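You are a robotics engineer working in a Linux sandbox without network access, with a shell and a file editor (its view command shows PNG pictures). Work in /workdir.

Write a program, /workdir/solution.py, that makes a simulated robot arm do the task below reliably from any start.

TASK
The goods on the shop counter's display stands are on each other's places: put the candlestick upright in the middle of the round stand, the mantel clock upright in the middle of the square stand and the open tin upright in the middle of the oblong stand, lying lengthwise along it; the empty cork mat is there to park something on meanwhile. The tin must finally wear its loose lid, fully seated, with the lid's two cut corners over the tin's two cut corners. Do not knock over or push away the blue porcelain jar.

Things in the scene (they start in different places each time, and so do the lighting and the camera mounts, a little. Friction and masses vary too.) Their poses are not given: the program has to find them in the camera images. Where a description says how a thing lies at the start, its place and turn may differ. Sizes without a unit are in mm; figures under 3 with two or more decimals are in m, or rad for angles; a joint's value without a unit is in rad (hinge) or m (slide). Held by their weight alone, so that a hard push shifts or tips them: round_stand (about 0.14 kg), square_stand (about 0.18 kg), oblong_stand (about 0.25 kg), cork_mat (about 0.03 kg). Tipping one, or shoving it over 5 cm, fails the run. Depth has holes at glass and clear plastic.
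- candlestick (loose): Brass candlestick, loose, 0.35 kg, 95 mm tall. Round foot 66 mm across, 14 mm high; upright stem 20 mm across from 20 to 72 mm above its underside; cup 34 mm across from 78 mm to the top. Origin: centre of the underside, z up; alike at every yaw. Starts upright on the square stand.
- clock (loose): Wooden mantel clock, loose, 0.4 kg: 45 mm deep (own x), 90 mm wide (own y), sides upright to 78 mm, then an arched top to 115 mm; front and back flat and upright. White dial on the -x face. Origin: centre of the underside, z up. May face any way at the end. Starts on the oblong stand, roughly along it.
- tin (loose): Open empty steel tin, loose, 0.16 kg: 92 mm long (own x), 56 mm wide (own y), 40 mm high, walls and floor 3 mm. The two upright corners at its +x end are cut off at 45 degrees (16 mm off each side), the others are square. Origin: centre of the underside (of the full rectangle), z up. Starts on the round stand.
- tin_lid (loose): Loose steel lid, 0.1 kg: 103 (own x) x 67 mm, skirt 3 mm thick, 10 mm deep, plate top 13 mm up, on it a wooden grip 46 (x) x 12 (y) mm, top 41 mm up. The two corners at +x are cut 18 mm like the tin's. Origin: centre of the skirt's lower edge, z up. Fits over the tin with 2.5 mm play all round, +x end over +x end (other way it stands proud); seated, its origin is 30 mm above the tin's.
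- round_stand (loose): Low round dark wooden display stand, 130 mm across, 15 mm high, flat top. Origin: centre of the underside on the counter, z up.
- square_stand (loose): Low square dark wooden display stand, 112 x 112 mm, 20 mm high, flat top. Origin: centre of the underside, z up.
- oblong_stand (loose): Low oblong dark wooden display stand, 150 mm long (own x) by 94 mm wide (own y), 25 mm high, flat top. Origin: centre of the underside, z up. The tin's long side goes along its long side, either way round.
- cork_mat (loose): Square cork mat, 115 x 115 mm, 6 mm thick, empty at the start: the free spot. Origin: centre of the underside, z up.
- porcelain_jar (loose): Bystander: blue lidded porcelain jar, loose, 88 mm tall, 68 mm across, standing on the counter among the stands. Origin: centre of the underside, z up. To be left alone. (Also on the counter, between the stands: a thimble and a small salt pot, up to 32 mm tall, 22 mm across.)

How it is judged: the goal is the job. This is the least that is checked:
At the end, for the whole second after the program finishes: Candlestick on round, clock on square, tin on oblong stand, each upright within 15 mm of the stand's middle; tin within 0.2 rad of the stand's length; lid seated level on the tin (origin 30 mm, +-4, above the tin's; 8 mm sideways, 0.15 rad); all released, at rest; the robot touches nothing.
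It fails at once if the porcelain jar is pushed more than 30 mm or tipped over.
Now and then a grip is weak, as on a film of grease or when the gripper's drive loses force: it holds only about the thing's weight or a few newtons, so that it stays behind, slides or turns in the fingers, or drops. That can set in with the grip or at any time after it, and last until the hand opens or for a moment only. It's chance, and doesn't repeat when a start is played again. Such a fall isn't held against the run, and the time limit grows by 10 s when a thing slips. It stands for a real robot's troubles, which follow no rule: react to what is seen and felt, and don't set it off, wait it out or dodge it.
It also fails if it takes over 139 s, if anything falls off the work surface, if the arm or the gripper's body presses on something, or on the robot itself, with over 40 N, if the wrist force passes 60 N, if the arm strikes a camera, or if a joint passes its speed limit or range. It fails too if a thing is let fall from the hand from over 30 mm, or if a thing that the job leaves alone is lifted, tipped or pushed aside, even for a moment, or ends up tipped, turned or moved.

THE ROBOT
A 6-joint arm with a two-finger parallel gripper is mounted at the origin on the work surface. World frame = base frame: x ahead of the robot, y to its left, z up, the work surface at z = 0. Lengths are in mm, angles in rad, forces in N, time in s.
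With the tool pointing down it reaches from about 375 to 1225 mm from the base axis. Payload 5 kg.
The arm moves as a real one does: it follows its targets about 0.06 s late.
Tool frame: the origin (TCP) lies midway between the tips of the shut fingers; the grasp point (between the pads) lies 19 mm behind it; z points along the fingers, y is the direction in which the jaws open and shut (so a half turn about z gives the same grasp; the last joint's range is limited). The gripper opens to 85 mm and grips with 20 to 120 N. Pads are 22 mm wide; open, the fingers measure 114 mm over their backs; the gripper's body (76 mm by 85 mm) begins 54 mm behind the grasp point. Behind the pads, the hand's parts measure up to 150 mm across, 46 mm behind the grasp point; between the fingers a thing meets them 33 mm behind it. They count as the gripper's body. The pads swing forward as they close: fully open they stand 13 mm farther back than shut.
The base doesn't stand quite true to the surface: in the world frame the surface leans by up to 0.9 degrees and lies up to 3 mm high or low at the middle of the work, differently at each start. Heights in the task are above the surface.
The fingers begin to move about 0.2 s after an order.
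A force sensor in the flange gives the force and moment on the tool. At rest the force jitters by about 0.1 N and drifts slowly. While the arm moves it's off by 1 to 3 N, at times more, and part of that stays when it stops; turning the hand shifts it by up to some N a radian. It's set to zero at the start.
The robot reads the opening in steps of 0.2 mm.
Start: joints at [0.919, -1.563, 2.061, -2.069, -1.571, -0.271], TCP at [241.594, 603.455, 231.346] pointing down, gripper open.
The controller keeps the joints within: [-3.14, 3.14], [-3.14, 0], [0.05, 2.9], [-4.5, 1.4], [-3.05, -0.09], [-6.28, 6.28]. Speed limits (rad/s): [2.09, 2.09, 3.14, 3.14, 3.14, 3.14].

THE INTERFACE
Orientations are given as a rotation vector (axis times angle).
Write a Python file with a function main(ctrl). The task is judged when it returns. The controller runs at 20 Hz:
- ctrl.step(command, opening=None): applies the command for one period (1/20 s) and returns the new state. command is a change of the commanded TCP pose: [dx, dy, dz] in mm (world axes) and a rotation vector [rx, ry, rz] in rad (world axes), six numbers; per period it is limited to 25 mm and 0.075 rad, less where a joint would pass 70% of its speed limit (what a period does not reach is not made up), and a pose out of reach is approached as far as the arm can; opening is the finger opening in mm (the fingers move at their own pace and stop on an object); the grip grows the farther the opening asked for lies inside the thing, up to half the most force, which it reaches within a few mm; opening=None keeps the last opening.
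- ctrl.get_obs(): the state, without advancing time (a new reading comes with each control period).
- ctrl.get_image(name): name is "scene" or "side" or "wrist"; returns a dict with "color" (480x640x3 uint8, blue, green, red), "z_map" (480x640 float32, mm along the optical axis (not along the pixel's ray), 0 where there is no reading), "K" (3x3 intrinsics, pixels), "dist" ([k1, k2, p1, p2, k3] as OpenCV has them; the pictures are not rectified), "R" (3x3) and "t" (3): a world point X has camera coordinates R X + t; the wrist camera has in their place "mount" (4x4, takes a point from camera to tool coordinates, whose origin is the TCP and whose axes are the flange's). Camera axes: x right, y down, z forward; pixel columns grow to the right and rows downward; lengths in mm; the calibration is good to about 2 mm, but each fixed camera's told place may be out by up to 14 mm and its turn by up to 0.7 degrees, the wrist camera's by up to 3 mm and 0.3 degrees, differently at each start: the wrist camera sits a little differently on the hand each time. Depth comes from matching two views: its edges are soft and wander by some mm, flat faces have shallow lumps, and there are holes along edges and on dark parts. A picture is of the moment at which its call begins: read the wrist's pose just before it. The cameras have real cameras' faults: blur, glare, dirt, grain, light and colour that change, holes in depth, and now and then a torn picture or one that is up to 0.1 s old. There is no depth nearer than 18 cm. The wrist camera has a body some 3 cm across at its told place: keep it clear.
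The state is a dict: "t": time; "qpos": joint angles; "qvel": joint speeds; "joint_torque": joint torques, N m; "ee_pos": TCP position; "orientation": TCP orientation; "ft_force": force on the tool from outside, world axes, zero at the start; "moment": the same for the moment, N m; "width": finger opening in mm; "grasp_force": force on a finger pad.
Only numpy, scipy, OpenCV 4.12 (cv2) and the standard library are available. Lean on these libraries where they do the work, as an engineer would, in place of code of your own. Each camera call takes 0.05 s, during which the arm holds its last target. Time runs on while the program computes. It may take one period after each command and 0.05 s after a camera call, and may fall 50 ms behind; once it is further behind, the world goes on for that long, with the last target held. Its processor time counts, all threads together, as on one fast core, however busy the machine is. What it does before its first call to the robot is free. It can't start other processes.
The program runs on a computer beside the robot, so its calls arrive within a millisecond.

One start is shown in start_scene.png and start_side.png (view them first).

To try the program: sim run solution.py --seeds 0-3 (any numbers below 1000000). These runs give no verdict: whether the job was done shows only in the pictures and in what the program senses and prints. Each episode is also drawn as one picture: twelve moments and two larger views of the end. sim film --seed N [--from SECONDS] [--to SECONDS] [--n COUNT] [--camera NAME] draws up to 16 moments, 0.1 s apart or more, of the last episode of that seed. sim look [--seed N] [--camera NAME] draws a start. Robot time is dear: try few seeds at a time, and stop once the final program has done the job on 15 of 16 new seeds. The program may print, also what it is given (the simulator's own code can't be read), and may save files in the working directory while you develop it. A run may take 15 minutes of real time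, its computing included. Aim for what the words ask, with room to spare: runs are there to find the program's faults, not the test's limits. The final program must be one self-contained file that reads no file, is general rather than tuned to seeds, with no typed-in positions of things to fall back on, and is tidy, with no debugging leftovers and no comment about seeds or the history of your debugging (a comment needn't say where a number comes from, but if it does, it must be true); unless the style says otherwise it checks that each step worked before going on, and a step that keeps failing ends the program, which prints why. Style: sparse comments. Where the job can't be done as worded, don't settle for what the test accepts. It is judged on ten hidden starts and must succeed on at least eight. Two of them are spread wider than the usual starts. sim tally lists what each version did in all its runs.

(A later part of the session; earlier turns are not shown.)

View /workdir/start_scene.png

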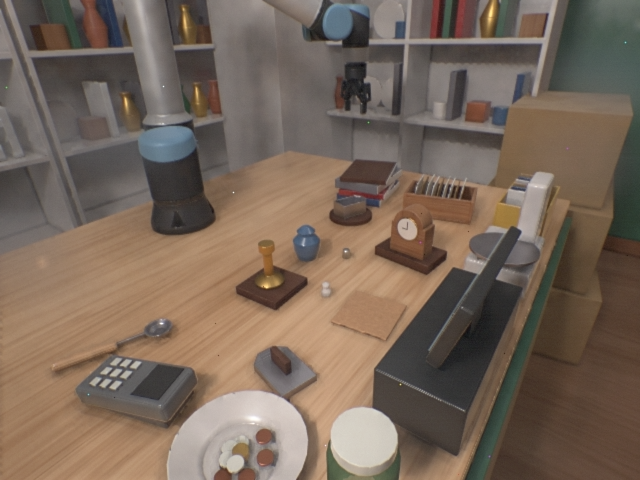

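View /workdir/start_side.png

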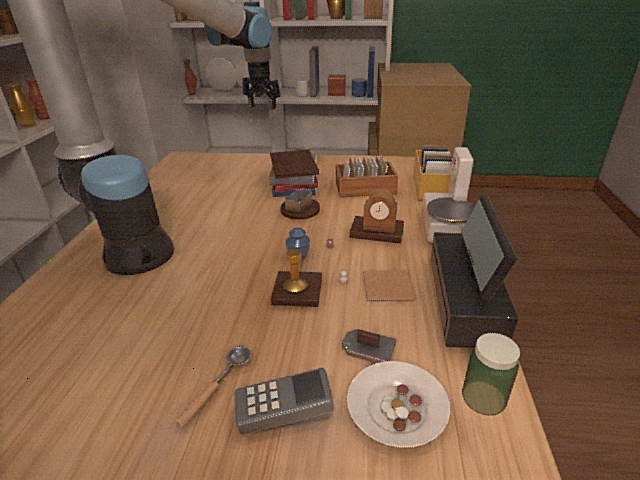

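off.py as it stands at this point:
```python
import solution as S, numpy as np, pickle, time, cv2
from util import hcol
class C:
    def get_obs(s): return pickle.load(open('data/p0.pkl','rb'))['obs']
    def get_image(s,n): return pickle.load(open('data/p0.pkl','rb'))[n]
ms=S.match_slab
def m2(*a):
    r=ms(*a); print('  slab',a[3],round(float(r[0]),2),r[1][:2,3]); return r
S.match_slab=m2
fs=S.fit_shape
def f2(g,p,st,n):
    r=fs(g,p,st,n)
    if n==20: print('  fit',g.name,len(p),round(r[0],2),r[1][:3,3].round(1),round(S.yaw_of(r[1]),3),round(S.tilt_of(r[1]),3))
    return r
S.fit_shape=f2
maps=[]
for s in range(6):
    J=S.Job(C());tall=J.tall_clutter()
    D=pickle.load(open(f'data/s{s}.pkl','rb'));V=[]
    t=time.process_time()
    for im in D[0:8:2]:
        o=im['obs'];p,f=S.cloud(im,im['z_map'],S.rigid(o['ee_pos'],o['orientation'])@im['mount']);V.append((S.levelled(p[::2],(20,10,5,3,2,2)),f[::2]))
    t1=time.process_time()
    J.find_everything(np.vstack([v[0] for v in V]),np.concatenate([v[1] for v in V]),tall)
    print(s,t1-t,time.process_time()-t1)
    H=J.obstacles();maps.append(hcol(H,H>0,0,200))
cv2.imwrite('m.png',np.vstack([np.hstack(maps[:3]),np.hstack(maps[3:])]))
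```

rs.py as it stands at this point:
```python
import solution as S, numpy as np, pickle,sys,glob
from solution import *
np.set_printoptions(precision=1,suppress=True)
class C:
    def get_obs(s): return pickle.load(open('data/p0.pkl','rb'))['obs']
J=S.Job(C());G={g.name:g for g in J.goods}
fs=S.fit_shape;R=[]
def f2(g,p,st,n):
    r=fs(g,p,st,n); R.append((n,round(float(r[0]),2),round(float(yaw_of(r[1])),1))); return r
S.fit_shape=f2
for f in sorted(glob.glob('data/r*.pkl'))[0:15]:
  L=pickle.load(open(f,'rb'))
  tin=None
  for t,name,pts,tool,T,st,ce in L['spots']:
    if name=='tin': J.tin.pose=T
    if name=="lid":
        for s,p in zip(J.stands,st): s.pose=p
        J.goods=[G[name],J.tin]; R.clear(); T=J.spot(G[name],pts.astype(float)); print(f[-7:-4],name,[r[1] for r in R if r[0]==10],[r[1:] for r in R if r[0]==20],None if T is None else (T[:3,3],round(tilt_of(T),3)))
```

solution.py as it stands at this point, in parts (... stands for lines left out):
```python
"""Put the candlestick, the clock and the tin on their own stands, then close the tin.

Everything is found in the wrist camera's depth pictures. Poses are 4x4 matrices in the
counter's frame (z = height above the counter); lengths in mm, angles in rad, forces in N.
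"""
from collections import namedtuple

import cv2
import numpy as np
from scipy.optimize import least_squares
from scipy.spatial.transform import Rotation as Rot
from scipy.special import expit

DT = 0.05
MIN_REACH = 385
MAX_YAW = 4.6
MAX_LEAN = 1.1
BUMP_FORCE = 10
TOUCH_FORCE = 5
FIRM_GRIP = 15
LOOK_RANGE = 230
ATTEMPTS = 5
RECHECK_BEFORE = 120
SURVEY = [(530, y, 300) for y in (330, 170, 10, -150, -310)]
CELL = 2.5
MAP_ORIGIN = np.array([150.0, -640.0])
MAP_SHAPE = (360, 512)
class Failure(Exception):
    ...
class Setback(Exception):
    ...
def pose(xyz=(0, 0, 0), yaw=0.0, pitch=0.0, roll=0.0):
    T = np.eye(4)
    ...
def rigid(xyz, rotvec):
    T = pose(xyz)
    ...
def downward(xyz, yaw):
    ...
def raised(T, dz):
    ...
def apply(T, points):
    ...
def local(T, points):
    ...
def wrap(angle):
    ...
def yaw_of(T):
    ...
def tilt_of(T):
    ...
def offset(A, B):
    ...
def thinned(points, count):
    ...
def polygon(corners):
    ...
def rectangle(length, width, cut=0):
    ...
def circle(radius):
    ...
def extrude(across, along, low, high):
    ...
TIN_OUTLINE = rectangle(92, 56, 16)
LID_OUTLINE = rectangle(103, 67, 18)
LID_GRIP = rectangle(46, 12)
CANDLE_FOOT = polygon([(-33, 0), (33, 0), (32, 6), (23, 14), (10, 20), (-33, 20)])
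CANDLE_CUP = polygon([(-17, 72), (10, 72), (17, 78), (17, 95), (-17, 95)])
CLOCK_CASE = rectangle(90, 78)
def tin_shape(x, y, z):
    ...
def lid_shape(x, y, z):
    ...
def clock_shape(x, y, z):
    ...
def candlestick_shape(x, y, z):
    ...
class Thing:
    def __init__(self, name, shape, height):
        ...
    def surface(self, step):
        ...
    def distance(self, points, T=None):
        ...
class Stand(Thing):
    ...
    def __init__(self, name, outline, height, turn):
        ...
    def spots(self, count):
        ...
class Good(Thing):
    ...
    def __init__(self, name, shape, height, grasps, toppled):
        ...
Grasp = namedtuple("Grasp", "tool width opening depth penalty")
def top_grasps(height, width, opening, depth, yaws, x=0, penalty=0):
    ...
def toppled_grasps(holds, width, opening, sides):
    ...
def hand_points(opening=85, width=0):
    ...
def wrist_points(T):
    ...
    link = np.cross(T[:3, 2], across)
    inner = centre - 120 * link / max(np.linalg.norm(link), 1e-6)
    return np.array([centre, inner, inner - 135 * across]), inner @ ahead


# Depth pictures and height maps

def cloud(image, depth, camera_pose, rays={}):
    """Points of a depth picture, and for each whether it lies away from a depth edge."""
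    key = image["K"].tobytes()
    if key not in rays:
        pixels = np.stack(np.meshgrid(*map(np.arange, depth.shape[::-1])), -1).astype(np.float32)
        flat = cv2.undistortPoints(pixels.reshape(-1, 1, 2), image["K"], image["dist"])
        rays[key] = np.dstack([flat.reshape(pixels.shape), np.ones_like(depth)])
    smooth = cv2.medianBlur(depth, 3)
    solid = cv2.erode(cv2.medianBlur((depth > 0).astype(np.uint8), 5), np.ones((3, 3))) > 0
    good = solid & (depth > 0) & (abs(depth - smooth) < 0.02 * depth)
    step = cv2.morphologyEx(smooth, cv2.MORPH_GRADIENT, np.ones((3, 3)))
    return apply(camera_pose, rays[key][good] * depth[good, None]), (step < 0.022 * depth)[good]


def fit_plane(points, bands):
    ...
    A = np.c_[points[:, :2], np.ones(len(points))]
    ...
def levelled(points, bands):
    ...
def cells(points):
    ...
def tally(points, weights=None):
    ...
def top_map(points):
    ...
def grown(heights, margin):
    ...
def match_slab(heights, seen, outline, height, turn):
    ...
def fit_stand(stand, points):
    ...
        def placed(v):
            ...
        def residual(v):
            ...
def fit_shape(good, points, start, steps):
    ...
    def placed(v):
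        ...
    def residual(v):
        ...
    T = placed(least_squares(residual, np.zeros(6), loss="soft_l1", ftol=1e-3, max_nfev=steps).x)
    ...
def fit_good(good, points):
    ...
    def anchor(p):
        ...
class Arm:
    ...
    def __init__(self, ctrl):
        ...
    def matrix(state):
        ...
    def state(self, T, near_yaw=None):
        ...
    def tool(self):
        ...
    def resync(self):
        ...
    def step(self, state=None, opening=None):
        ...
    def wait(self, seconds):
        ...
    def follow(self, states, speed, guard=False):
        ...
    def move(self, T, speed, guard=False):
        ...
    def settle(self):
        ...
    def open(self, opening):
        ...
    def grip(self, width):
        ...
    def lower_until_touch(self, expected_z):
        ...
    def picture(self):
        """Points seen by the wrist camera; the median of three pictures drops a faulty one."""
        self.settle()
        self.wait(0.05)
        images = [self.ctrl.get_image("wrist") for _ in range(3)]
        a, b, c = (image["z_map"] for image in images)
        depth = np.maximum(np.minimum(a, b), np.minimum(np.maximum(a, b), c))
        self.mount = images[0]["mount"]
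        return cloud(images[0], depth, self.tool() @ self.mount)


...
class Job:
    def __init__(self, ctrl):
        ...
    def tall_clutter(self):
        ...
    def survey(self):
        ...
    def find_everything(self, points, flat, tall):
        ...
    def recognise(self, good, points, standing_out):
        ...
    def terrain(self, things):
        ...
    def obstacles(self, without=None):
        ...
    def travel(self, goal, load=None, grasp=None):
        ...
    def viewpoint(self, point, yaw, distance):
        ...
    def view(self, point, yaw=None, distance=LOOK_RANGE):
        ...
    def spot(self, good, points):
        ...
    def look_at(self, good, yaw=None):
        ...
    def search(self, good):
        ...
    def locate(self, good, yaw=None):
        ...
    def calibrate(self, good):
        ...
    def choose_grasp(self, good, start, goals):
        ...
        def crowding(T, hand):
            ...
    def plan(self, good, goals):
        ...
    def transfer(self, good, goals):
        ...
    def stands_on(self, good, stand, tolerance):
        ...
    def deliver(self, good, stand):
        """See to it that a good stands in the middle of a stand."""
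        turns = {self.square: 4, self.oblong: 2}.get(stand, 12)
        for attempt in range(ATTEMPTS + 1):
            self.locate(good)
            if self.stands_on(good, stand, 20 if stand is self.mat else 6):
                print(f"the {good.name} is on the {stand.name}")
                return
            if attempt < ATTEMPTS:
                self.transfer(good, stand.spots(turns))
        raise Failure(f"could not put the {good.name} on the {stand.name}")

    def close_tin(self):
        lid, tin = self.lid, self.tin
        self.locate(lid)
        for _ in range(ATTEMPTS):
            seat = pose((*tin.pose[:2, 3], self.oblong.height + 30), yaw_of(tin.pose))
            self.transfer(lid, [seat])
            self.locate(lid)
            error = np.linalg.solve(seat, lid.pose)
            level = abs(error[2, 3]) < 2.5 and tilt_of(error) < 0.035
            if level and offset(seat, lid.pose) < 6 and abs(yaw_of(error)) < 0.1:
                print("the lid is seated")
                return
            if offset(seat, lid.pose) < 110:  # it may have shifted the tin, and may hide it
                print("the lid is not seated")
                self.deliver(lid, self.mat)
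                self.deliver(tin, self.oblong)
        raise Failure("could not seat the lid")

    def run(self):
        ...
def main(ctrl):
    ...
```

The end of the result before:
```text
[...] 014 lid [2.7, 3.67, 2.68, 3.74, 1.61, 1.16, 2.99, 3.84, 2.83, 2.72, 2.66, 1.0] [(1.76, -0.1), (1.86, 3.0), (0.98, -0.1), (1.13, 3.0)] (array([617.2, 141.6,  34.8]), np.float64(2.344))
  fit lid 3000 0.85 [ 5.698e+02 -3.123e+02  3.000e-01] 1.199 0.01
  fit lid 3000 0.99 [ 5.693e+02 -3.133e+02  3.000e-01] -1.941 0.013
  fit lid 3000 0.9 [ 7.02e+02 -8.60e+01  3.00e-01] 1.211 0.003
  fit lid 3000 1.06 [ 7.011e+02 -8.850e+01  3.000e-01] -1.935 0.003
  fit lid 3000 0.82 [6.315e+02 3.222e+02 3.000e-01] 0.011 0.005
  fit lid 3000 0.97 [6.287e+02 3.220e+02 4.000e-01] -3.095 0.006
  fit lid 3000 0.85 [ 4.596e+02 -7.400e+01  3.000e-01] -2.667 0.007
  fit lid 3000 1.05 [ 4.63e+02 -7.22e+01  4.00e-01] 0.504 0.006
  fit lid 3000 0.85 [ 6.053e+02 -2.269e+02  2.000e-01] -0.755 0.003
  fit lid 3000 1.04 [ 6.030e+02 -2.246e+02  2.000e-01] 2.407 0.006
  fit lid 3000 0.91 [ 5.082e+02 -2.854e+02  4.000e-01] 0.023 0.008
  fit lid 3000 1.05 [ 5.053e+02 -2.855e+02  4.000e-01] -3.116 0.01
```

```bash
cd /workdir; python3 - <<'E'
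import pickle,glob,numpy as np
w=[]
for f in sorted(glob.glob('data/r*.pkl'))[5:]:
    S=np.array(pickle.load(open(f,'rb'))['steps']); dz=np.diff(S[:,3]); m=(dz<-.2)&(dz>-.7)&(S[1:,8]>20)
    e=np.flatnonzero(np.diff(np.r_[0,m,0]))
    for a,b in zip(e[::2],e[1::2]):
        if b-a>25: F=S[a-3:b-4,6]; w.append(max(F[i]-np.median(F[max(0,i-25):i]) for i in range(3,len(F))))
print(len(w),np.sort(w)[-8:].round(1))
E
python3 - <<'E'
s=open('/workdir/solution.py').read()
def rep(a,b):
    global s
    assert a in s,a; s=s.replace(a,b)
rep('''print(f"the {good.name} is on the {stand.name}")''','''print(f"the {good.name} is on the {stand.name}, {offset(good.pose, stand.pose):.1f} mm off its middle")''')
rep('''print("the lid is seated")''','''print(f"the lid is seated, {lid.pose[2, 3] - tin.pose[2, 3]:.1f} mm above the tin's underside")''')
rep("return cloud(images[0], depth, self.tool() @ self.mount)","return cloud(images[0], depth, self.tool() @ self.mount)")
rep('''def cloud(image, depth, camera_pose, rays={}):
    """Points of a depth picture, and for each whether it lies away from a depth edge."""
    key = image["K"].tobytes()
    if key not in rays:
        pixels = np.stack(np.meshgrid(*map(np.arange, depth.shape[::-1])), -1).astype(np.float32)
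        flat = cv2.undistortPoints(pixels.reshape(-1, 1, 2), image["K"], image["dist"])
        rays[key] = np.dstack([flat.reshape(pixels.shape), np.ones_like(depth)])
''','''@lru_cache
def pixel_rays(intrinsics, distortion, shape):
    pixels = np.stack(np.meshgrid(*map(np.arange, shape[::-1])), -1).astype(np.float32)
    rays = cv2.undistortPoints(pixels.reshape(-1, 1, 2), np.reshape(intrinsics, (3, 3)), np.array(distortion))
    return np.dstack([rays.reshape(pixels.shape), np.ones(shape, np.float32)])


def cloud(image, depth, camera_pose):
    """Points of a depth picture, and for each whether it lies away from a depth edge."""
    rays = pixel_rays(tuple(image["K"].flat), tuple(image["dist"]), depth.shape)
''')
rep("rays[key][good] * depth[good, None]), (step < 0.022 * depth)[good]","rays[valid] * depth[valid, None]), (step < 0.022 * depth)[valid]")
rep("    good = solid &","    valid = solid &")
rep("from collections import namedtuple\n","from collections import namedtuple\nfrom functools import lru_cache\n")
open('/workdir/solution.py','w').write(s)
E
python3 off.py | tail -2; sed -n 1,30p solution.py; sed -n '/^class Arm/,/def recognise/p' solution.py
```

```text
48 [0.8 0.8 0.8 0.8 0.8 0.8 0.9 1. ]
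  fit lid 3000 1.05 [ 5.053e+02 -2.855e+02  4.000e-01] -3.116 0.01
5 0.3788815240000005 2.053237823
"""Put the candlestick, the clock and the tin on their own stands, then close the tin.

Everything is found in the wrist camera's depth pictures. Poses are 4x4 matrices in the
counter's frame (z = height above the counter); lengths in mm, angles in rad, forces in N.
"""
from collections import namedtuple
from functools import lru_cache

import cv2
import numpy as np
from scipy.optimize import least_squares
from scipy.spatial.transform import Rotation as Rot
from scipy.special import expit

DT = 0.05
MIN_REACH = 385
MAX_YAW = 4.6
MAX_LEAN = 1.1
BUMP_FORCE = 10
TOUCH_FORCE = 5
FIRM_GRIP = 15
LOOK_RANGE = 230
ATTEMPTS = 5
RECHECK_BEFORE = 120
SURVEY = [(530, y, 300) for y in (330, 170, 10, -150, -310)]
CELL = 2.5
MAP_ORIGIN = np.array([150.0, -640.0])
MAP_SHAPE = (360, 512)


class Arm:
    """Tool poses are kept as (x, y, z, yaw, lean x, lean y), which interpolates well."""

    def __init__(self, ctrl):
        self.ctrl = ctrl
        self.obs = ctrl.get_obs()
        self.counter = np.eye(4)
        self.held_width = None
        self.mount = None
        self.target = np.zeros(6)
        self.resync()

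    @staticmethod
    def matrix(state):
        return rigid(state[:3], (*state[4:], 0)) @ downward((0, 0, 0), state[3])

    def state(self, T, near_yaw=None):
        near_yaw = self.target[3] if near_yaw is None else near_yaw
        axis = np.cross([0, 0, -1], T[:3, 2])
        lean = axis * np.arctan2(np.linalg.norm(axis), -T[2, 2]) / max(np.linalg.norm(axis), 1e-9)
        yaw = near_yaw + wrap(yaw_of(rigid((0, 0, 0), -lean) @ T) - near_yaw)
        return np.r_[T[:3, 3], yaw if abs(yaw) < MAX_YAW else wrap(yaw), lean[:2]]

    def tool(self):
        return np.linalg.solve(self.counter, rigid(self.obs["ee_pos"], self.obs["orientation"]))

    def resync(self):
        self.target = self.state(self.tool())

    def step(self, state=None, opening=None):
        command = np.zeros(6)
        if state is not None:
            old, new = (self.counter @ self.matrix(s) for s in (self.target, state))
            command = np.r_[new[:3, 3] - old[:3, 3], Rot.from_matrix(new[:3, :3] @ old[:3, :3].T).as_rotvec()]
            self.target = np.array(state)
        self.obs = self.ctrl.step(command, opening)
        if self.held_width is not None and self.obs["width"] < max(self.held_width - 5, self.held_width / 3):
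            self.held_width = None
            raise Setback("it slipped out of the fingers")

    def wait(self, seconds):
        for _ in range(round(seconds / DT)):
            self.step()

    def follow(self, states, speed, guard=False):
        """Run through states at an even pace, with ramps at the ends and rounded corners."""
        states = np.array([self.target, *states])
        legs = np.diff(states, axis=0)
        length, turn = np.linalg.norm(legs[:, :3], axis=1), np.linalg.norm(legs[:, 3:], axis=1)
        times = np.r_[0, np.cumsum(np.max([length / speed, turn / 1.4, (turn + length / 420) / 2.1], 0) + 1e-6)]
        ticks = np.linspace(0, times[-1], int(times[-1] / DT) + 2)
        ramp = 6
        ticks = np.r_[np.zeros(ramp - 2), ticks, np.full(ramp - 1, times[-1])]
        track = np.array([np.convolve(np.interp(ticks, times, s), np.ones(ramp) / ramp, "valid") for s in states.T])
        base = self.obs["ft_force"][2]
        for state in track.T:
            self.step(state)
            if guard and self.obs["ft_force"][2] - base > BUMP_FORCE:
                self.step(self.state(self.tool() @ pose((0, 0, -2))))
                raise Setback("the hand bumped into something")

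    def move(self, T, speed, guard=False):
        self.follow([self.state(T)], speed, guard)

    def settle(self):
        """Come to rest, and make up for any motion that the controller cut short."""
        for _ in range(12):
            self.step()
            if abs(self.obs["qvel"]).max() < 0.01:
                break
        wanted = self.target
        error = abs(self.state(self.tool()) - wanted)
        if error[:3].max() > 1 or error[3:].max() > 0.005:
            self.wait(0.2)
            self.resync()
            self.follow([wanted], 150)
            self.wait(0.25)

    def open(self, opening):
        self.held_width = None
        for _ in range(30):
            self.step(opening=opening)
            if abs(self.obs["width"] - opening) < 3:
                break

    def grip(self, width):
        """The pads swing forward as they close, so they meet the thing slowly."""
        for opening in [width + 5] * 3 + list(np.arange(width + 5, max(width - 6, 0), -0.8)):
            self.step(opening=opening)
        widths = []
        while len(widths) < 7 or (widths[-3] - widths[-1] > 0.3 and len(widths) < 30):
            self.step(opening=0)
            widths.append(self.obs["width"])
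        if abs(widths[-1] - width) > 6 or self.obs["grasp_force"] < FIRM_GRIP:
            raise Setback(f"poor grip ({widths[-1]:.0f} mm, {self.obs['grasp_force']:.0f} N)")
        self.held_width = widths[-1]

    def lower_until_touch(self, expected_z):
        """A load in a weak grip gives way without much force, so the depth is limited too."""
        forces = [self.obs["ft_force"][2]] * 8
        while self.target[2] > expected_z - 4:
            pace = 0.55 if self.target[2] > expected_z + 3 else 0.3
            self.step(self.target - [0, 0, pace, 0, 0, 0])
            forces.append(self.obs["ft_force"][2])
            if forces[-1] - np.median(forces[-25:]) > TOUCH_FORCE:
                self.step(np.r_[self.target[:2], self.tool()[2, 3], self.target[3:]])
                return

    def picture(self):
        """Points seen by the wrist camera; the median of three pictures drops a faulty one."""
        self.settle()
        self.wait(0.05)
        images = [self.ctrl.get_image("wrist") for _ in range(3)]
        a, b, c = (image["z_map"] for image in images)
        depth = np.maximum(np.minimum(a, b), np.minimum(np.maximum(a, b), c))
        self.mount = images[0]["mount"]
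        return cloud(images[0], depth, self.tool() @ self.mount)


# The job

class Job:
    def __init__(self, ctrl):
        half, quarter = np.pi, np.pi / 2
        self.round = Stand("round stand", circle(65), 15, 0)
        self.square = Stand("square stand", rectangle(112, 112), 20, quarter)
        self.oblong = Stand("oblong stand", rectangle(150, 94), 25, half)
        self.mat = Stand("cork mat", rectangle(115, 115), 6, quarter)
        self.candlestick = Good(
            "candlestick", candlestick_shape, 95,
            top_grasps(95, 34, 62, 31, np.arange(12) * half / 6)
            + toppled_grasps([(6, 83, 0.85), (6, 83, 1.07), (10, 84, 1.75)], 34, 56, [0]),
            [pose(pitch=1.75)])
        self.clock = Good(  # lying flat, it fits between the jaws only at its arch
            "clock", clock_shape, 115,
            top_grasps(115, 45, 72, 40, (-quarter, quarter))
            + toppled_grasps([(12, 87, 0.85), (12, 87, 1.07), (20, 93, quarter)], 73, 85, [0, half]),
            [pose(pitch=quarter), pose(roll=quarter)])
        self.tin = Good(  # where the hand has no room beside it, it is taken by its end wall
            "tin", tin_shape, 40,
            top_grasps(40, 56, 78, 32, (0, half))
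            + top_grasps(40, 3, 26, 28, (-quarter, quarter), x=-44.5, penalty=12),
            [pose(roll=quarter), pose(roll=-quarter), pose(roll=half)])
        self.lid = Good(
            "lid", lid_shape, 41,
            top_grasps(41, 12, 42, 22, (0, half)) + top_grasps(41, 46, 68, 24, (-quarter, quarter), penalty=8),
            [pose(roll=0.75 * half), pose(roll=-0.75 * half)])
        self.stands = [self.round, self.square, self.oblong, self.mat]
        self.goods = [self.candlestick, self.clock, self.tin, self.lid]
        self.clutter = np.zeros(MAP_SHAPE, np.float32)
        self.camera_error = np.zeros(3)
        self.setbacks = 0
        self.arm = Arm(ctrl)

    def tall_clutter(self):
        """What the fixed cameras see of things too tall for the wrist camera's survey."""
        found = []
        for name in ("scene", "side"):
            image = self.arm.ctrl.get_image(name)
            camera = np.linalg.inv(np.block([[image["R"], image["t"][:, None]], [0, 0, 0, 1]]))
            points, flat = cloud(image, image["z_map"], camera)
            points = points[flat & (points[:, 2] > 165) & (points[:, 2] < 350)]
            off_robot = (np.hypot(*points[:, :2].T) > 320) & (np.hypot(*(points - self.arm.target[:3])[:, :2].T) > 170)
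            on_map = (abs((points[:, :2] - MAP_ORIGIN) / CELL / MAP_SHAPE - 0.5) < 0.5).all(1)
            found.append(points[off_robot & on_map])
        return np.vstack(found)

    def survey(self):
        arm = self.arm
        tall = self.tall_clutter()
        views = []
        for xyz in SURVEY:
            arm.move(downward(xyz, np.pi / 2), 450)
            views.append(arm.picture())
        views = [(points[::2], flat[::2]) for points, flat in views]
        bands = (20, 10, 5, 3, 2, 2)
        a, b, c = fit_plane(np.vstack([points for points, _ in views]), bands)
        arm.counter = rigid((0, 0, c), (b, -a, 0))
        arm.resync()
        points = np.vstack([levelled(local(arm.counter, points), bands[2:]) for points, _ in views])
        self.find_everything(points, np.concatenate([flat for _, flat in views]), tall)

    def find_everything(self, points, flat, tall):
        count = tally(points[flat])
        heights, seen = tally(points[flat], points[flat, 2]) / np.maximum(count, 1), count > 0
        for stand in self.stands:
            score, stand.pose = match_slab(heights, seen, stand.outline, stand.height, stand.turn)
            if score < 0.6:
                raise Failure(f"the {stand.name} was not found")
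        _, lid_spot = match_slab(heights, seen, rectangle(98, 66), 13, np.pi)
        for good, spot, floor in ((self.candlestick, self.square.pose, 20), (self.clock, self.oblong.pose, 25),
                                  (self.tin, self.round.pose, 15), (self.lid, lid_spot, 0)):
            near = points[np.hypot(*(points[:, :2] - spot[:2, 3]).T) < 72]
            good.pose = self.recognise(good, near, near[:, 2] > floor + 6)
            if good.pose is None:
                raise Failure(f"the {good.name} was not found")
        known = np.vstack([apply(thing.pose, thing.skin) for thing in self.stands + self.goods])
        rest = points[flat & (points[:, 2] > 5)]
        self.clutter = cv2.medianBlur(top_map(rest), 3) * (grown(top_map(known), 9) == 0)
        unseen = grown(np.float32(seen), 5) == 0
        self.clutter = np.maximum(self.clutter, grown(top_map(tall) * (tally(tall) > 1) * unseen, 15))

    def recognise(self, good, points, standing_out):
```

```bash
cd /workdir; sim run solution.py --seeds 100-103; sim run solution.py --seeds 104-107
```

```text
seed 100: ran (76.92 s, 2.17 s of it while the program computed)
  peaks (forces smoothed over 0.04 s; joint_speed as a share of its limit): {'wrist_N': 11.5, 'joint_speed': 0.49}
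  printed:
    the tin is on the cork mat, 3.5 mm off its middle
    the candlestick is on the round stand, 0.6 mm off its middle
    the clock is on the square stand, 0.9 mm off its middle
    the tin is on the oblong stand, 0.8 mm off its middle
    the lid is seated, 29.9 mm above the tin's underside
    done
seed 101: ran (78.6 s, 1.45 s of it while the program computed)
  peaks (forces smoothed over 0.04 s; joint_speed as a share of its limit): {'wrist_N': 13.15, 'joint_speed': 0.43}
  printed:
    the tin is on the cork mat, 3.4 mm off its middle
    the candlestick is on the round stand, 0.8 mm off its middle
    the clock is on the square stand, 0.7 mm off its middle
    the tin is on the oblong stand, 0.8 mm off its middle
    the lid is seated, 29.9 mm above the tin's underside
    done
seed 102: ran (76.57 s, 2.02 s of it while the program computed)
  peaks (forces smoothed over 0.04 s; joint_speed as a share of its limit): {'wrist_N': 9.32, 'joint_speed': 0.54}
  printed:
    the tin is on the cork mat, 0.6 mm off its middle
    the candlestick is on the round stand, 0.6 mm off its middle
    the clock is on the square stand, 0.9 mm off its middle
    the tin is on the oblong stand, 0.3 mm off its middle
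    the lid is seated, 29.9 mm above the tin's underside
    done
seed 103: ran (73.37 s, 1.72 s of it while the program computed)
  peaks (forces smoothed over 0.04 s; joint_speed as a share of its limit): {'wrist_N': 17.91, 'joint_speed': 0.6}
  printed:
    the tin is on the cork mat, 4.0 mm off its middle
    the candlestick is on the round stand, 0.7 mm off its middle
    the clock is on the square stand, 0.8 mm off its middle
    the tin is on the oblong stand, 1.4 mm off its middle
    the lid is seated, 30.1 mm above the tin's underside
    done
seed 100 drawn, picture: /workdir/pics/film_26_100.png
seed 101 drawn, picture: /workdir/pics/film_26_101.png
seed 102 drawn, picture: /workdir/pics/film_26_102.png
seed 103 drawn, picture: /workdir/pics/film_26_103.png
4 run
seed 104: ran (76.3 s, 1.6 s of it while the program computed)
  peaks (forces smoothed over 0.04 s; joint_speed as a share of its limit): {'wrist_N': 8.62, 'joint_speed': 0.47}
  printed:
    the tin is on the cork mat, 1.9 mm off its middle
    the candlestick is on the round stand, 1.2 mm off its middle
    the clock is on the square stand, 0.2 mm off its middle
    the tin is on the oblong stand, 0.8 mm off its middle
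    the lid is seated, 29.9 mm above the tin's underside
    done
seed 105: ran (85.8 s, 2.5 s of it while the program computed)
  peaks (forces smoothed over 0.04 s; joint_speed as a share of its limit): {'wrist_N': 10.35, 'joint_speed': 0.43}
  printed:
    the tin is on the cork mat, 0.7 mm off its middle
    candlestick: it slipped out of the fingers
    the candlestick is on the round stand, 0.1 mm off its middle
    the clock is on the square stand, 0.6 mm off its middle
    the tin is on the oblong stand, 1.0 mm off its middle
    the lid is seated, 30.0 mm above the tin's underside
    done
seed 106: ran (75.18 s, 1.57 s of it while the program computed)
  peaks (forces smoothed over 0.04 s; joint_speed as a share of its limit): {'wrist_N': 8.9, 'joint_speed': 0.47}
  printed:
    the tin is on the cork mat, 1.7 mm off its middle
    the candlestick is on the round stand, 1.0 mm off its middle
    the clock is on the square stand, 1.8 mm off its middle
    the tin is on the oblong stand, 0.8 mm off its middle
    the lid is seated, 30.0 mm above the tin's underside
    done
seed 107: ran (78.13 s, 1.68 s of it while the program computed)
  peaks (forces smoothed over 0.04 s; joint_speed as a share of its limit): {'wrist_N': 18.86, 'joint_speed': 0.52}
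  printed:
    the tin is on the cork mat, 0.8 mm off its middle
    the candlestick is on the round stand, 0.8 mm off its middle
    the clock is on the square stand, 1.5 mm off its middle
    the tin is on the oblong stand, 0.7 mm off its middle
    the lid is seated, 30.2 mm above the tin's underside
    done
seed 104 drawn, picture: /workdir/pics/film_30_104.png
seed 105 drawn, picture: /workdir/pics/film_30_105.png
seed 106 drawn, picture: /workdir/pics/film_30_106.png
seed 107 drawn, picture: /workdir/pics/film_30_107.png
4 run
```

```bash
cd /workdir; sim run solution.py --seeds 108-111; sim run solution.py --seeds 112-115; python3 - <<'E'
import cv2,glob,numpy as np
for k,r in enumerate((range(100,108),range(108,116))):
    ims=[cv2.resize(cv2.imread(glob.glob(f'pics/film_*_{s}.png')[0])[675:],(960,360)) for s in r]
    cv2.imwrite(f'end{k}.png',np.vstack([np.hstack(ims[i:i+2]) for i in range(0,8,2)]))
E
```

View /workdir/end0.png

View /workdir/end1.png

```text
seed 108: ran (73.43 s, 1.73 s of it while the program computed)
  peaks (forces smoothed over 0.04 s; joint_speed as a share of its limit): {'wrist_N': 10.1, 'joint_speed': 0.46}
  printed:
    the tin is on the cork mat, 3.2 mm off its middle
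    the candlestick is on the round stand, 0.4 mm off its middle
    the clock is on the square stand, 0.4 mm off its middle
    the tin is on the oblong stand, 0.9 mm off its middle
    the lid is seated, 29.9 mm above the tin's underside
    done
seed 109: ran (89.18 s, 1.77 s of it while the program computed)
  peaks (forces smoothed over 0.04 s; joint_speed as a share of its limit): {'wrist_N': 11.29, 'joint_speed': 0.53}
  printed:
    the tin is on the cork mat, 4.9 mm off its middle
    the candlestick is on the round stand, 0.8 mm off its middle
    the clock is on the square stand, 1.2 mm off its middle
    tin: poor grip (56 mm, 11 N)
    tin: it slipped out of the fingers
    the tin is on the oblong stand, 0.3 mm off its middle
    the lid is seated, 29.9 mm above the tin's underside
    the clock is on the square stand, 1.4 mm off its middle
    the candlestick is on the round stand, 0.8 mm off its middle
    done
seed 110: ran (79.23 s, 1.78 s of it while the program computed)
  peaks (forces smoothed over 0.04 s; joint_speed as a share of its limit): {'wrist_N': 7.95, 'joint_speed': 0.46}
  printed:
    the tin is on the cork mat, 1.7 mm off its middle
    candlestick: poor grip (33 mm, 14 N)
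    the candlestick is on the round stand, 0.4 mm off its middle
    the clock is on the square stand, 1.3 mm off its middle
    the tin is on the oblong stand, 1.1 mm off its middle
    the lid is seated, 30.0 mm above the tin's underside
    done
seed 111: ran (73.98 s, 1.63 s of it while the program computed)
  peaks (forces smoothed over 0.04 s; joint_speed as a share of its limit): {'wrist_N': 9.17, 'joint_speed': 0.45}
  printed:
    the tin is on the cork mat, 1.1 mm off its middle
    the candlestick is on the round stand, 0.4 mm off its middle
    the clock is on the square stand, 0.7 mm off its middle
    the tin is on the oblong stand, 0.9 mm off its middle
    the lid is seated, 29.9 mm above the tin's underside
    done
seed 108 drawn, picture: /workdir/pics/film_34_108.png
seed 109 drawn, picture: /workdir/pics/film_34_109.png
seed 110 drawn, picture: /workdir/pics/film_34_110.png
seed 111 drawn, picture: /workdir/pics/film_34_111.png
4 run
seed 112: stopped at 39.83 s: the force at the wrist passed 60 N (39.83 s, 1.6 s of it while the program computed)
  peaks (forces smoothed over 0.04 s; joint_speed as a share of its limit): {'wrist_N': 62.04, 'joint_speed': 0.47}
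  printed:
    the tin is on the cork mat, 3.0 mm off its middle
    the candlestick is on the round stand, 0.6 mm off its middle
    clock: it slipped out of the fingers
seed 113: ran (74.71 s, 1.51 s of it while the program computed)
  peaks (forces smoothed over 0.04 s; joint_speed as a share of its limit): {'wrist_N': 9.96, 'joint_speed': 0.51}
  printed:
    the tin is on the cork mat, 2.8 mm off its middle
    the candlestick is on the round stand, 1.6 mm off its middle
    the clock is on the square stand, 0.8 mm off its middle
    the tin is on the oblong stand, 0.9 mm off its middle
    the lid is seated, 29.8 mm above the tin's underside
    done
seed 114: ran (76.94 s, 1.79 s of it while the program computed)
  peaks (forces smoothed over 0.04 s; joint_speed as a share of its limit): {'wrist_N': 17.77, 'joint_speed': 0.52}
  printed:
    the tin is on the cork mat, 2.6 mm off its middle
    the candlestick is on the round stand, 0.7 mm off its middle
    the clock is on the square stand, 0.8 mm off its middle
    the tin is on the oblong stand, 1.5 mm off its middle
    the lid is seated, 29.8 mm above the tin's underside
    done
seed 115: ran (76.98 s, 1.48 s of it while the program computed)
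  peaks (forces smoothed over 0.04 s; joint_speed as a share of its limit): {'wrist_N': 13.07, 'joint_speed': 0.5}
  printed:
    the tin is on the cork mat, 2.9 mm off its middle
    the candlestick is on the round stand, 1.1 mm off its middle
    the clock is on the square stand, 0.4 mm off its middle
    the tin is on the oblong stand, 1.4 mm off its middle
    the lid is seated, 29.7 mm above the tin's underside
    done
seed 112 drawn, picture: /workdir/pics/film_38_112.png
seed 113 drawn, picture: /workdir/pics/film_38_113.png
seed 114 drawn, picture: /workdir/pics/film_38_114.png
seed 115 drawn, picture: /workdir/pics/film_38_115.png
4 run
```

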